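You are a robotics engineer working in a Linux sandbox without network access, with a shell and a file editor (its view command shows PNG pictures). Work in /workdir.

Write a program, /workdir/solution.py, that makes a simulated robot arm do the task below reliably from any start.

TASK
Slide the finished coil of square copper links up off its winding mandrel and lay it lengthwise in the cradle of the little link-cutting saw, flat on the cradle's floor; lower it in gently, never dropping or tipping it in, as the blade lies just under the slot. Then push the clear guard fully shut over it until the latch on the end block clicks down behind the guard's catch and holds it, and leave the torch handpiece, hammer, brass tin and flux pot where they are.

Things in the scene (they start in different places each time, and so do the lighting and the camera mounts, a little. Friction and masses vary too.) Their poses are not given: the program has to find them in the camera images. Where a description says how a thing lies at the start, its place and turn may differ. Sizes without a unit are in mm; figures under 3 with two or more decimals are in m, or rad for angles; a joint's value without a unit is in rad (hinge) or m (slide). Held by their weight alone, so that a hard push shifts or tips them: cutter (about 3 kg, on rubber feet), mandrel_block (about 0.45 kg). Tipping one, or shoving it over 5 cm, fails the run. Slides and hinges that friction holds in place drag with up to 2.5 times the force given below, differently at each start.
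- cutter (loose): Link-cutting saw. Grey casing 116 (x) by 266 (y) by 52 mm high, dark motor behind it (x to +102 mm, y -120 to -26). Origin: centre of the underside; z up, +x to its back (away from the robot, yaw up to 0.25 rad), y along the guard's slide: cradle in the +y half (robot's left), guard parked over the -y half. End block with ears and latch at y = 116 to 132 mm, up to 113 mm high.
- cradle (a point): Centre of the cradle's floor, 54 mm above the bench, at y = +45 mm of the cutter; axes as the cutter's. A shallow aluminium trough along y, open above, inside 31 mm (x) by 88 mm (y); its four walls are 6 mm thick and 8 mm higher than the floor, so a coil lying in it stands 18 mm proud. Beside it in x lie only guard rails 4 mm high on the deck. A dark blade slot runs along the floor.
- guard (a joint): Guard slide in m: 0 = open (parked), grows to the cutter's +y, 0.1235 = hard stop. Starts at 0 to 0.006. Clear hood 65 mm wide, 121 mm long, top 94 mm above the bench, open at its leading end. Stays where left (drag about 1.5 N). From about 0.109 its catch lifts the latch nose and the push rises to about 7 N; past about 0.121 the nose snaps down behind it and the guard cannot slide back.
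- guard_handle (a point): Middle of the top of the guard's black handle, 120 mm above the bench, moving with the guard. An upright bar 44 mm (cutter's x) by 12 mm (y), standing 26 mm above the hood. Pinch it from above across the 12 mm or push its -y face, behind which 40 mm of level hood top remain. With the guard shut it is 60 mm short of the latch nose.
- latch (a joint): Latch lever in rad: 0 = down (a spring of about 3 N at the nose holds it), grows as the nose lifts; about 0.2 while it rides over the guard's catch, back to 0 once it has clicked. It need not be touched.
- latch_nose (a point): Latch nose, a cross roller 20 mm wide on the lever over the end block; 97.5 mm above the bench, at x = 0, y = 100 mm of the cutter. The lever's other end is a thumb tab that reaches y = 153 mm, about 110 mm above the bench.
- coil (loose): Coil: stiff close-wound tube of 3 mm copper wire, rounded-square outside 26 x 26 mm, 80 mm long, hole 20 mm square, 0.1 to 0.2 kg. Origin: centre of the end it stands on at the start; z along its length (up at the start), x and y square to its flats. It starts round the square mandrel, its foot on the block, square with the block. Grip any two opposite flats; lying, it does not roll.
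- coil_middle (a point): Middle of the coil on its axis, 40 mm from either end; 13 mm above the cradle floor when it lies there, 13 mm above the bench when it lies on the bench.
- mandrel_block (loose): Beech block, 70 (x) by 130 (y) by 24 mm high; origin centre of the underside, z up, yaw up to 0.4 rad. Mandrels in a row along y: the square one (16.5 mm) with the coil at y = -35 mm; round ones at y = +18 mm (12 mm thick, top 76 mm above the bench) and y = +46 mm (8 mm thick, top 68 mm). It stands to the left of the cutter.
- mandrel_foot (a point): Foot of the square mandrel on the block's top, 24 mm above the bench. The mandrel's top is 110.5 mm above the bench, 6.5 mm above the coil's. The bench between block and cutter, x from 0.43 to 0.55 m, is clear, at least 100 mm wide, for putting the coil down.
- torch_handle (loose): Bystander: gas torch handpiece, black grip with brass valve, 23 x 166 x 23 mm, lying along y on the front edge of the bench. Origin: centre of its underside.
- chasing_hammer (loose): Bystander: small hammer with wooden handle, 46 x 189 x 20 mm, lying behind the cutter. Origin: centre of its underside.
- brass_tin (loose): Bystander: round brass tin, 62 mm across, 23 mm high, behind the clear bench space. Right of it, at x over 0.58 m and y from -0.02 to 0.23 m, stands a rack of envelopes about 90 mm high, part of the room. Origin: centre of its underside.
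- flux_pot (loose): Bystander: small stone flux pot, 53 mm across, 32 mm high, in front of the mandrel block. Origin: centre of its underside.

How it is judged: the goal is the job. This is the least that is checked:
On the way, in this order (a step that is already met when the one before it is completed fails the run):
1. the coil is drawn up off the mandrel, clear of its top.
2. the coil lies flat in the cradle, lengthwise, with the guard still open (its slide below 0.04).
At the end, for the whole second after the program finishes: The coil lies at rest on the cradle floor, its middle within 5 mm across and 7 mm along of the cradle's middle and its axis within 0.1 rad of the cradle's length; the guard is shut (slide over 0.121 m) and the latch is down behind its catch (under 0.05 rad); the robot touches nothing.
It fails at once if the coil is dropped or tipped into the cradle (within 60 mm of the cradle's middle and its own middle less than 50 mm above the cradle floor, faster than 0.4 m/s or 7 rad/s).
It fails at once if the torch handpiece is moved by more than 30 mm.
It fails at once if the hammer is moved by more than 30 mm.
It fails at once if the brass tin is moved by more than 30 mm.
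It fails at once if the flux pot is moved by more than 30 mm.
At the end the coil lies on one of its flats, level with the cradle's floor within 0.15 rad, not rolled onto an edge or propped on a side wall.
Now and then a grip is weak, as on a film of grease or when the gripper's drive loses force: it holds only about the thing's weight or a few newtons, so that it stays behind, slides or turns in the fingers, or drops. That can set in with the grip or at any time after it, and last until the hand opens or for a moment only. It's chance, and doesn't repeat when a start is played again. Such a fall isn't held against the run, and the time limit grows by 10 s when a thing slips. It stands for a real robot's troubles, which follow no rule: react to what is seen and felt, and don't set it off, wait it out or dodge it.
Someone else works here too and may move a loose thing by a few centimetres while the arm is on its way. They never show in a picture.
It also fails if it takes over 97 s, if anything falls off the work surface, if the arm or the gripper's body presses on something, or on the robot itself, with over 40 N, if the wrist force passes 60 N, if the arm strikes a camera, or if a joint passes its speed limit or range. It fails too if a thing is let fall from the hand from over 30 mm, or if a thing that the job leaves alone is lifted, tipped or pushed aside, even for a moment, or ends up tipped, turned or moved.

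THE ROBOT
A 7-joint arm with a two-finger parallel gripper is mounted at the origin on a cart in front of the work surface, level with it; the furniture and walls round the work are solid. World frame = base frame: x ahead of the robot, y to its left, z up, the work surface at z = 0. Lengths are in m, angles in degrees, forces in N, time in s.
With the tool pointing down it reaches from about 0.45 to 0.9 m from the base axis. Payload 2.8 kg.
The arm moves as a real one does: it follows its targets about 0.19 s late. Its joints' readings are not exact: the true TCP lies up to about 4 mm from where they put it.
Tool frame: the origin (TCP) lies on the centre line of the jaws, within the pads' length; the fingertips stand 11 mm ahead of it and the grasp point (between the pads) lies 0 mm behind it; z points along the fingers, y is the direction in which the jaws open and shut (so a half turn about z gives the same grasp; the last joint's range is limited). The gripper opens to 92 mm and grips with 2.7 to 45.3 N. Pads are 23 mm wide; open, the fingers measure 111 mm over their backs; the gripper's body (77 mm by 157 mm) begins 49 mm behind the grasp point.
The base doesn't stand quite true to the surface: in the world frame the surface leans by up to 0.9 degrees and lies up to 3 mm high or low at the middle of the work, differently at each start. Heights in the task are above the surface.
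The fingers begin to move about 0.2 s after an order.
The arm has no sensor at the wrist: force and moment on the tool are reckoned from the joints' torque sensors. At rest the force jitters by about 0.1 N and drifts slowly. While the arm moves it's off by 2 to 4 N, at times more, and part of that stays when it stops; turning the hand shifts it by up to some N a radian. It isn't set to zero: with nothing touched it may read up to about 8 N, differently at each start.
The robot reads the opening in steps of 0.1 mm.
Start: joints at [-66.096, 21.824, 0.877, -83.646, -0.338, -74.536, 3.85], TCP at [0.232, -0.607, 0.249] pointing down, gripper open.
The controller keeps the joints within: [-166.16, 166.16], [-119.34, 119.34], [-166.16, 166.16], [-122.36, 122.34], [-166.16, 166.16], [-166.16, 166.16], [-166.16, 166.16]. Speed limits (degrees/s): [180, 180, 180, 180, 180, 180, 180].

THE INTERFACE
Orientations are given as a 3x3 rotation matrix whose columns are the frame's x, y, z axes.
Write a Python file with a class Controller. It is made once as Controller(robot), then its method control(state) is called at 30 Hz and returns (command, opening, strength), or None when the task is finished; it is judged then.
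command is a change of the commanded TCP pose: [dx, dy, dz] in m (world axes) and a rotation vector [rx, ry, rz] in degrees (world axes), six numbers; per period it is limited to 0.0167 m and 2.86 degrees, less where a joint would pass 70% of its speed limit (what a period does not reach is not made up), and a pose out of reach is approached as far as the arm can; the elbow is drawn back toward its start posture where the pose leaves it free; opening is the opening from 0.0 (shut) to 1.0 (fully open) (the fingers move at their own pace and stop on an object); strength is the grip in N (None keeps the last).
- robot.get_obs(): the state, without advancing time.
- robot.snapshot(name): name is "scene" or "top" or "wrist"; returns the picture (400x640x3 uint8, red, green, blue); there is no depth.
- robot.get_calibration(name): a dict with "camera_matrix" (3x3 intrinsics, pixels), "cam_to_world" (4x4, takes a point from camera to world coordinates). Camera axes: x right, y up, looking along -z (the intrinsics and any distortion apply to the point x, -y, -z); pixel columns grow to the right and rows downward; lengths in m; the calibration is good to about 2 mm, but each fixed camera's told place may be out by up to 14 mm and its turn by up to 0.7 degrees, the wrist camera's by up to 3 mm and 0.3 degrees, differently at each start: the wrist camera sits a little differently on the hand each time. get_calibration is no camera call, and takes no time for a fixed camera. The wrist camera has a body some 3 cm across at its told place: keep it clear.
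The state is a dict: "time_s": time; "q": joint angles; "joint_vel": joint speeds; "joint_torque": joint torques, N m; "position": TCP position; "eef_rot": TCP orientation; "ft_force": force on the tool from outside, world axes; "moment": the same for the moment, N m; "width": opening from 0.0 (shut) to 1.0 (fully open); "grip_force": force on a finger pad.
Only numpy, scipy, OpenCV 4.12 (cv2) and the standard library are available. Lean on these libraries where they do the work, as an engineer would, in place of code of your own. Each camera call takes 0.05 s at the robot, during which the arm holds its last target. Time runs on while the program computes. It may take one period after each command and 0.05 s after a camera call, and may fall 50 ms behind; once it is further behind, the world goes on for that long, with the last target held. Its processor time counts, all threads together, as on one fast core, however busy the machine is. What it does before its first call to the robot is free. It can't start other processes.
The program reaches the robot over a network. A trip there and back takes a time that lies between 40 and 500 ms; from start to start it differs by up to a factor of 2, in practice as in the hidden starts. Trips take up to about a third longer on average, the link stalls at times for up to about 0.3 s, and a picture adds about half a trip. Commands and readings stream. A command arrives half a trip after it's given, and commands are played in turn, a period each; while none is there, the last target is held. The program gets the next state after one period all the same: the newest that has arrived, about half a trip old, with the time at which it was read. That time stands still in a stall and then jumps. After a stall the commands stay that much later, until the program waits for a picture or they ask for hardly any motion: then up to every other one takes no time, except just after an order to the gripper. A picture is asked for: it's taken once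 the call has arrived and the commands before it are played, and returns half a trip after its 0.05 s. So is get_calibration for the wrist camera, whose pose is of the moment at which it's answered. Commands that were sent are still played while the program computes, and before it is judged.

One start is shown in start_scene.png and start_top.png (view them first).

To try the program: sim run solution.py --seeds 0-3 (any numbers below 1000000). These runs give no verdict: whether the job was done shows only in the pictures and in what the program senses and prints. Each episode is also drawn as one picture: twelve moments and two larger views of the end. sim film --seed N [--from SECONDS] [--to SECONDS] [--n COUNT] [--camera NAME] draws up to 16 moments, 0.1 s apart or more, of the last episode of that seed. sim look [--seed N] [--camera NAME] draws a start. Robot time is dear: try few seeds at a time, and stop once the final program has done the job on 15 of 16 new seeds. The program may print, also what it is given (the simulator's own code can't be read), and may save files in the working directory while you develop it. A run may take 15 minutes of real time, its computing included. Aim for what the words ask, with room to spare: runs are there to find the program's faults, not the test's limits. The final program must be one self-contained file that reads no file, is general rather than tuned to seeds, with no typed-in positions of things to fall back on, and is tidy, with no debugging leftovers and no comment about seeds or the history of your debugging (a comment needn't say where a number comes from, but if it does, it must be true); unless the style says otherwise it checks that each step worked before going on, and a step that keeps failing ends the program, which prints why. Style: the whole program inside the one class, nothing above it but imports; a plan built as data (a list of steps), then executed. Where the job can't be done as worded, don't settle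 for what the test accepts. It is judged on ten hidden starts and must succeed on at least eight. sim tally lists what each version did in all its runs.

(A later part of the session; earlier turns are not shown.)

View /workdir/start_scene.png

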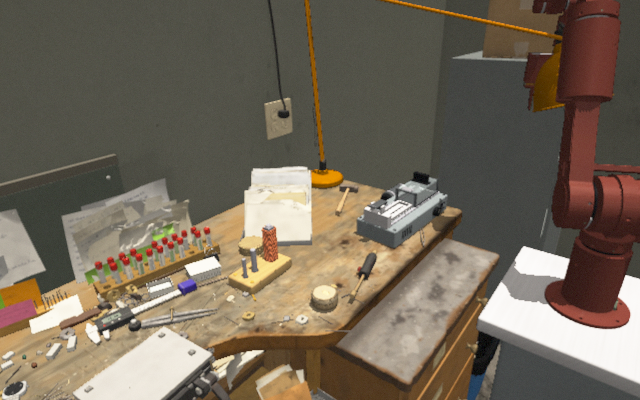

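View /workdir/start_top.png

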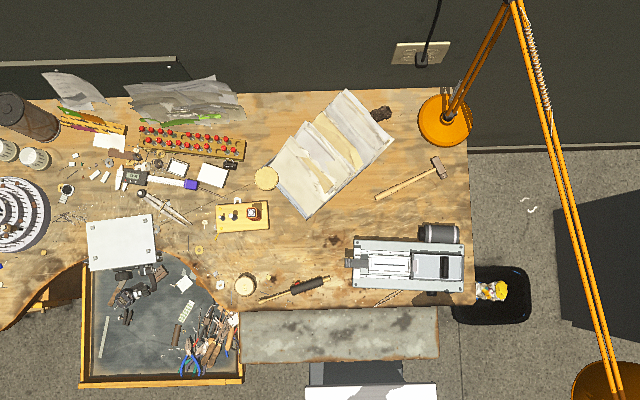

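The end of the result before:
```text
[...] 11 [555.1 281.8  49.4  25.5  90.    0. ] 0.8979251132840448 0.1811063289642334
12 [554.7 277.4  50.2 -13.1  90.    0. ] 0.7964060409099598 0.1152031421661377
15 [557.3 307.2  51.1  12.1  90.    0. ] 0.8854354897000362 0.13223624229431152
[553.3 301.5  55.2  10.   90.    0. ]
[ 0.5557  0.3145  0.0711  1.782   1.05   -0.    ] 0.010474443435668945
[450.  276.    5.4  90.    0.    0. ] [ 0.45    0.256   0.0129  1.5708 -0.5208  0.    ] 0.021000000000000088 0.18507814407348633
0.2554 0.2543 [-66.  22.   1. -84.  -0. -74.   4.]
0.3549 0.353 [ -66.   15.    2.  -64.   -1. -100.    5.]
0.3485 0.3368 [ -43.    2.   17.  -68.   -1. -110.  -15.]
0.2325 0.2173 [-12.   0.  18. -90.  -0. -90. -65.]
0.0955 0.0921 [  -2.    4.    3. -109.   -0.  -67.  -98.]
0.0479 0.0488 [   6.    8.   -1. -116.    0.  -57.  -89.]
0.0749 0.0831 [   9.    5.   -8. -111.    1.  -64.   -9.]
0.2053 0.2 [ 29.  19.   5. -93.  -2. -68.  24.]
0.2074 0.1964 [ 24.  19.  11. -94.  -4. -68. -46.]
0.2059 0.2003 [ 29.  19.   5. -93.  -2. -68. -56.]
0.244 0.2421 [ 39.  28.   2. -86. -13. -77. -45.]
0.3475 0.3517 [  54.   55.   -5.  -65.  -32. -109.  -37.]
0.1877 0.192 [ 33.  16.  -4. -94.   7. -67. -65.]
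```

View /tmp/a.png

```bash
cd /workdir; python3 -c "
from dev.u import *
log,P=pickle.load(open('dev/d/p1.pkl','rb'));S=starts()
out=[]
for im in [P[11][1][100:330,230:460],P[15][1][:230,330:560],P[12][1][30:260,230:460],S[0][1]['top'][0][150:265,200:315],S[4][1]['top'][0][150:265,200:315]]:
    l=np.log(cv2.GaussianBlur(im.astype('f4'),None,1)+6);r=l[...,0]-l[...,1];y=l[...,1]-l[...,2]
    g=lambda a:cv2.applyColorMap(np.clip(a*255,0,255).astype('u1'),cv2.COLORMAP_TURBO)
    out.append(np.vstack([cv2.resize(a,(400,400),interpolation=0) for a in(im[...,::-1],g(r),g(y),g((r-.35*y)*2))]))
cv2.imwrite('/tmp/b.png',np.hstack(out))
"
```

View /tmp/b.png

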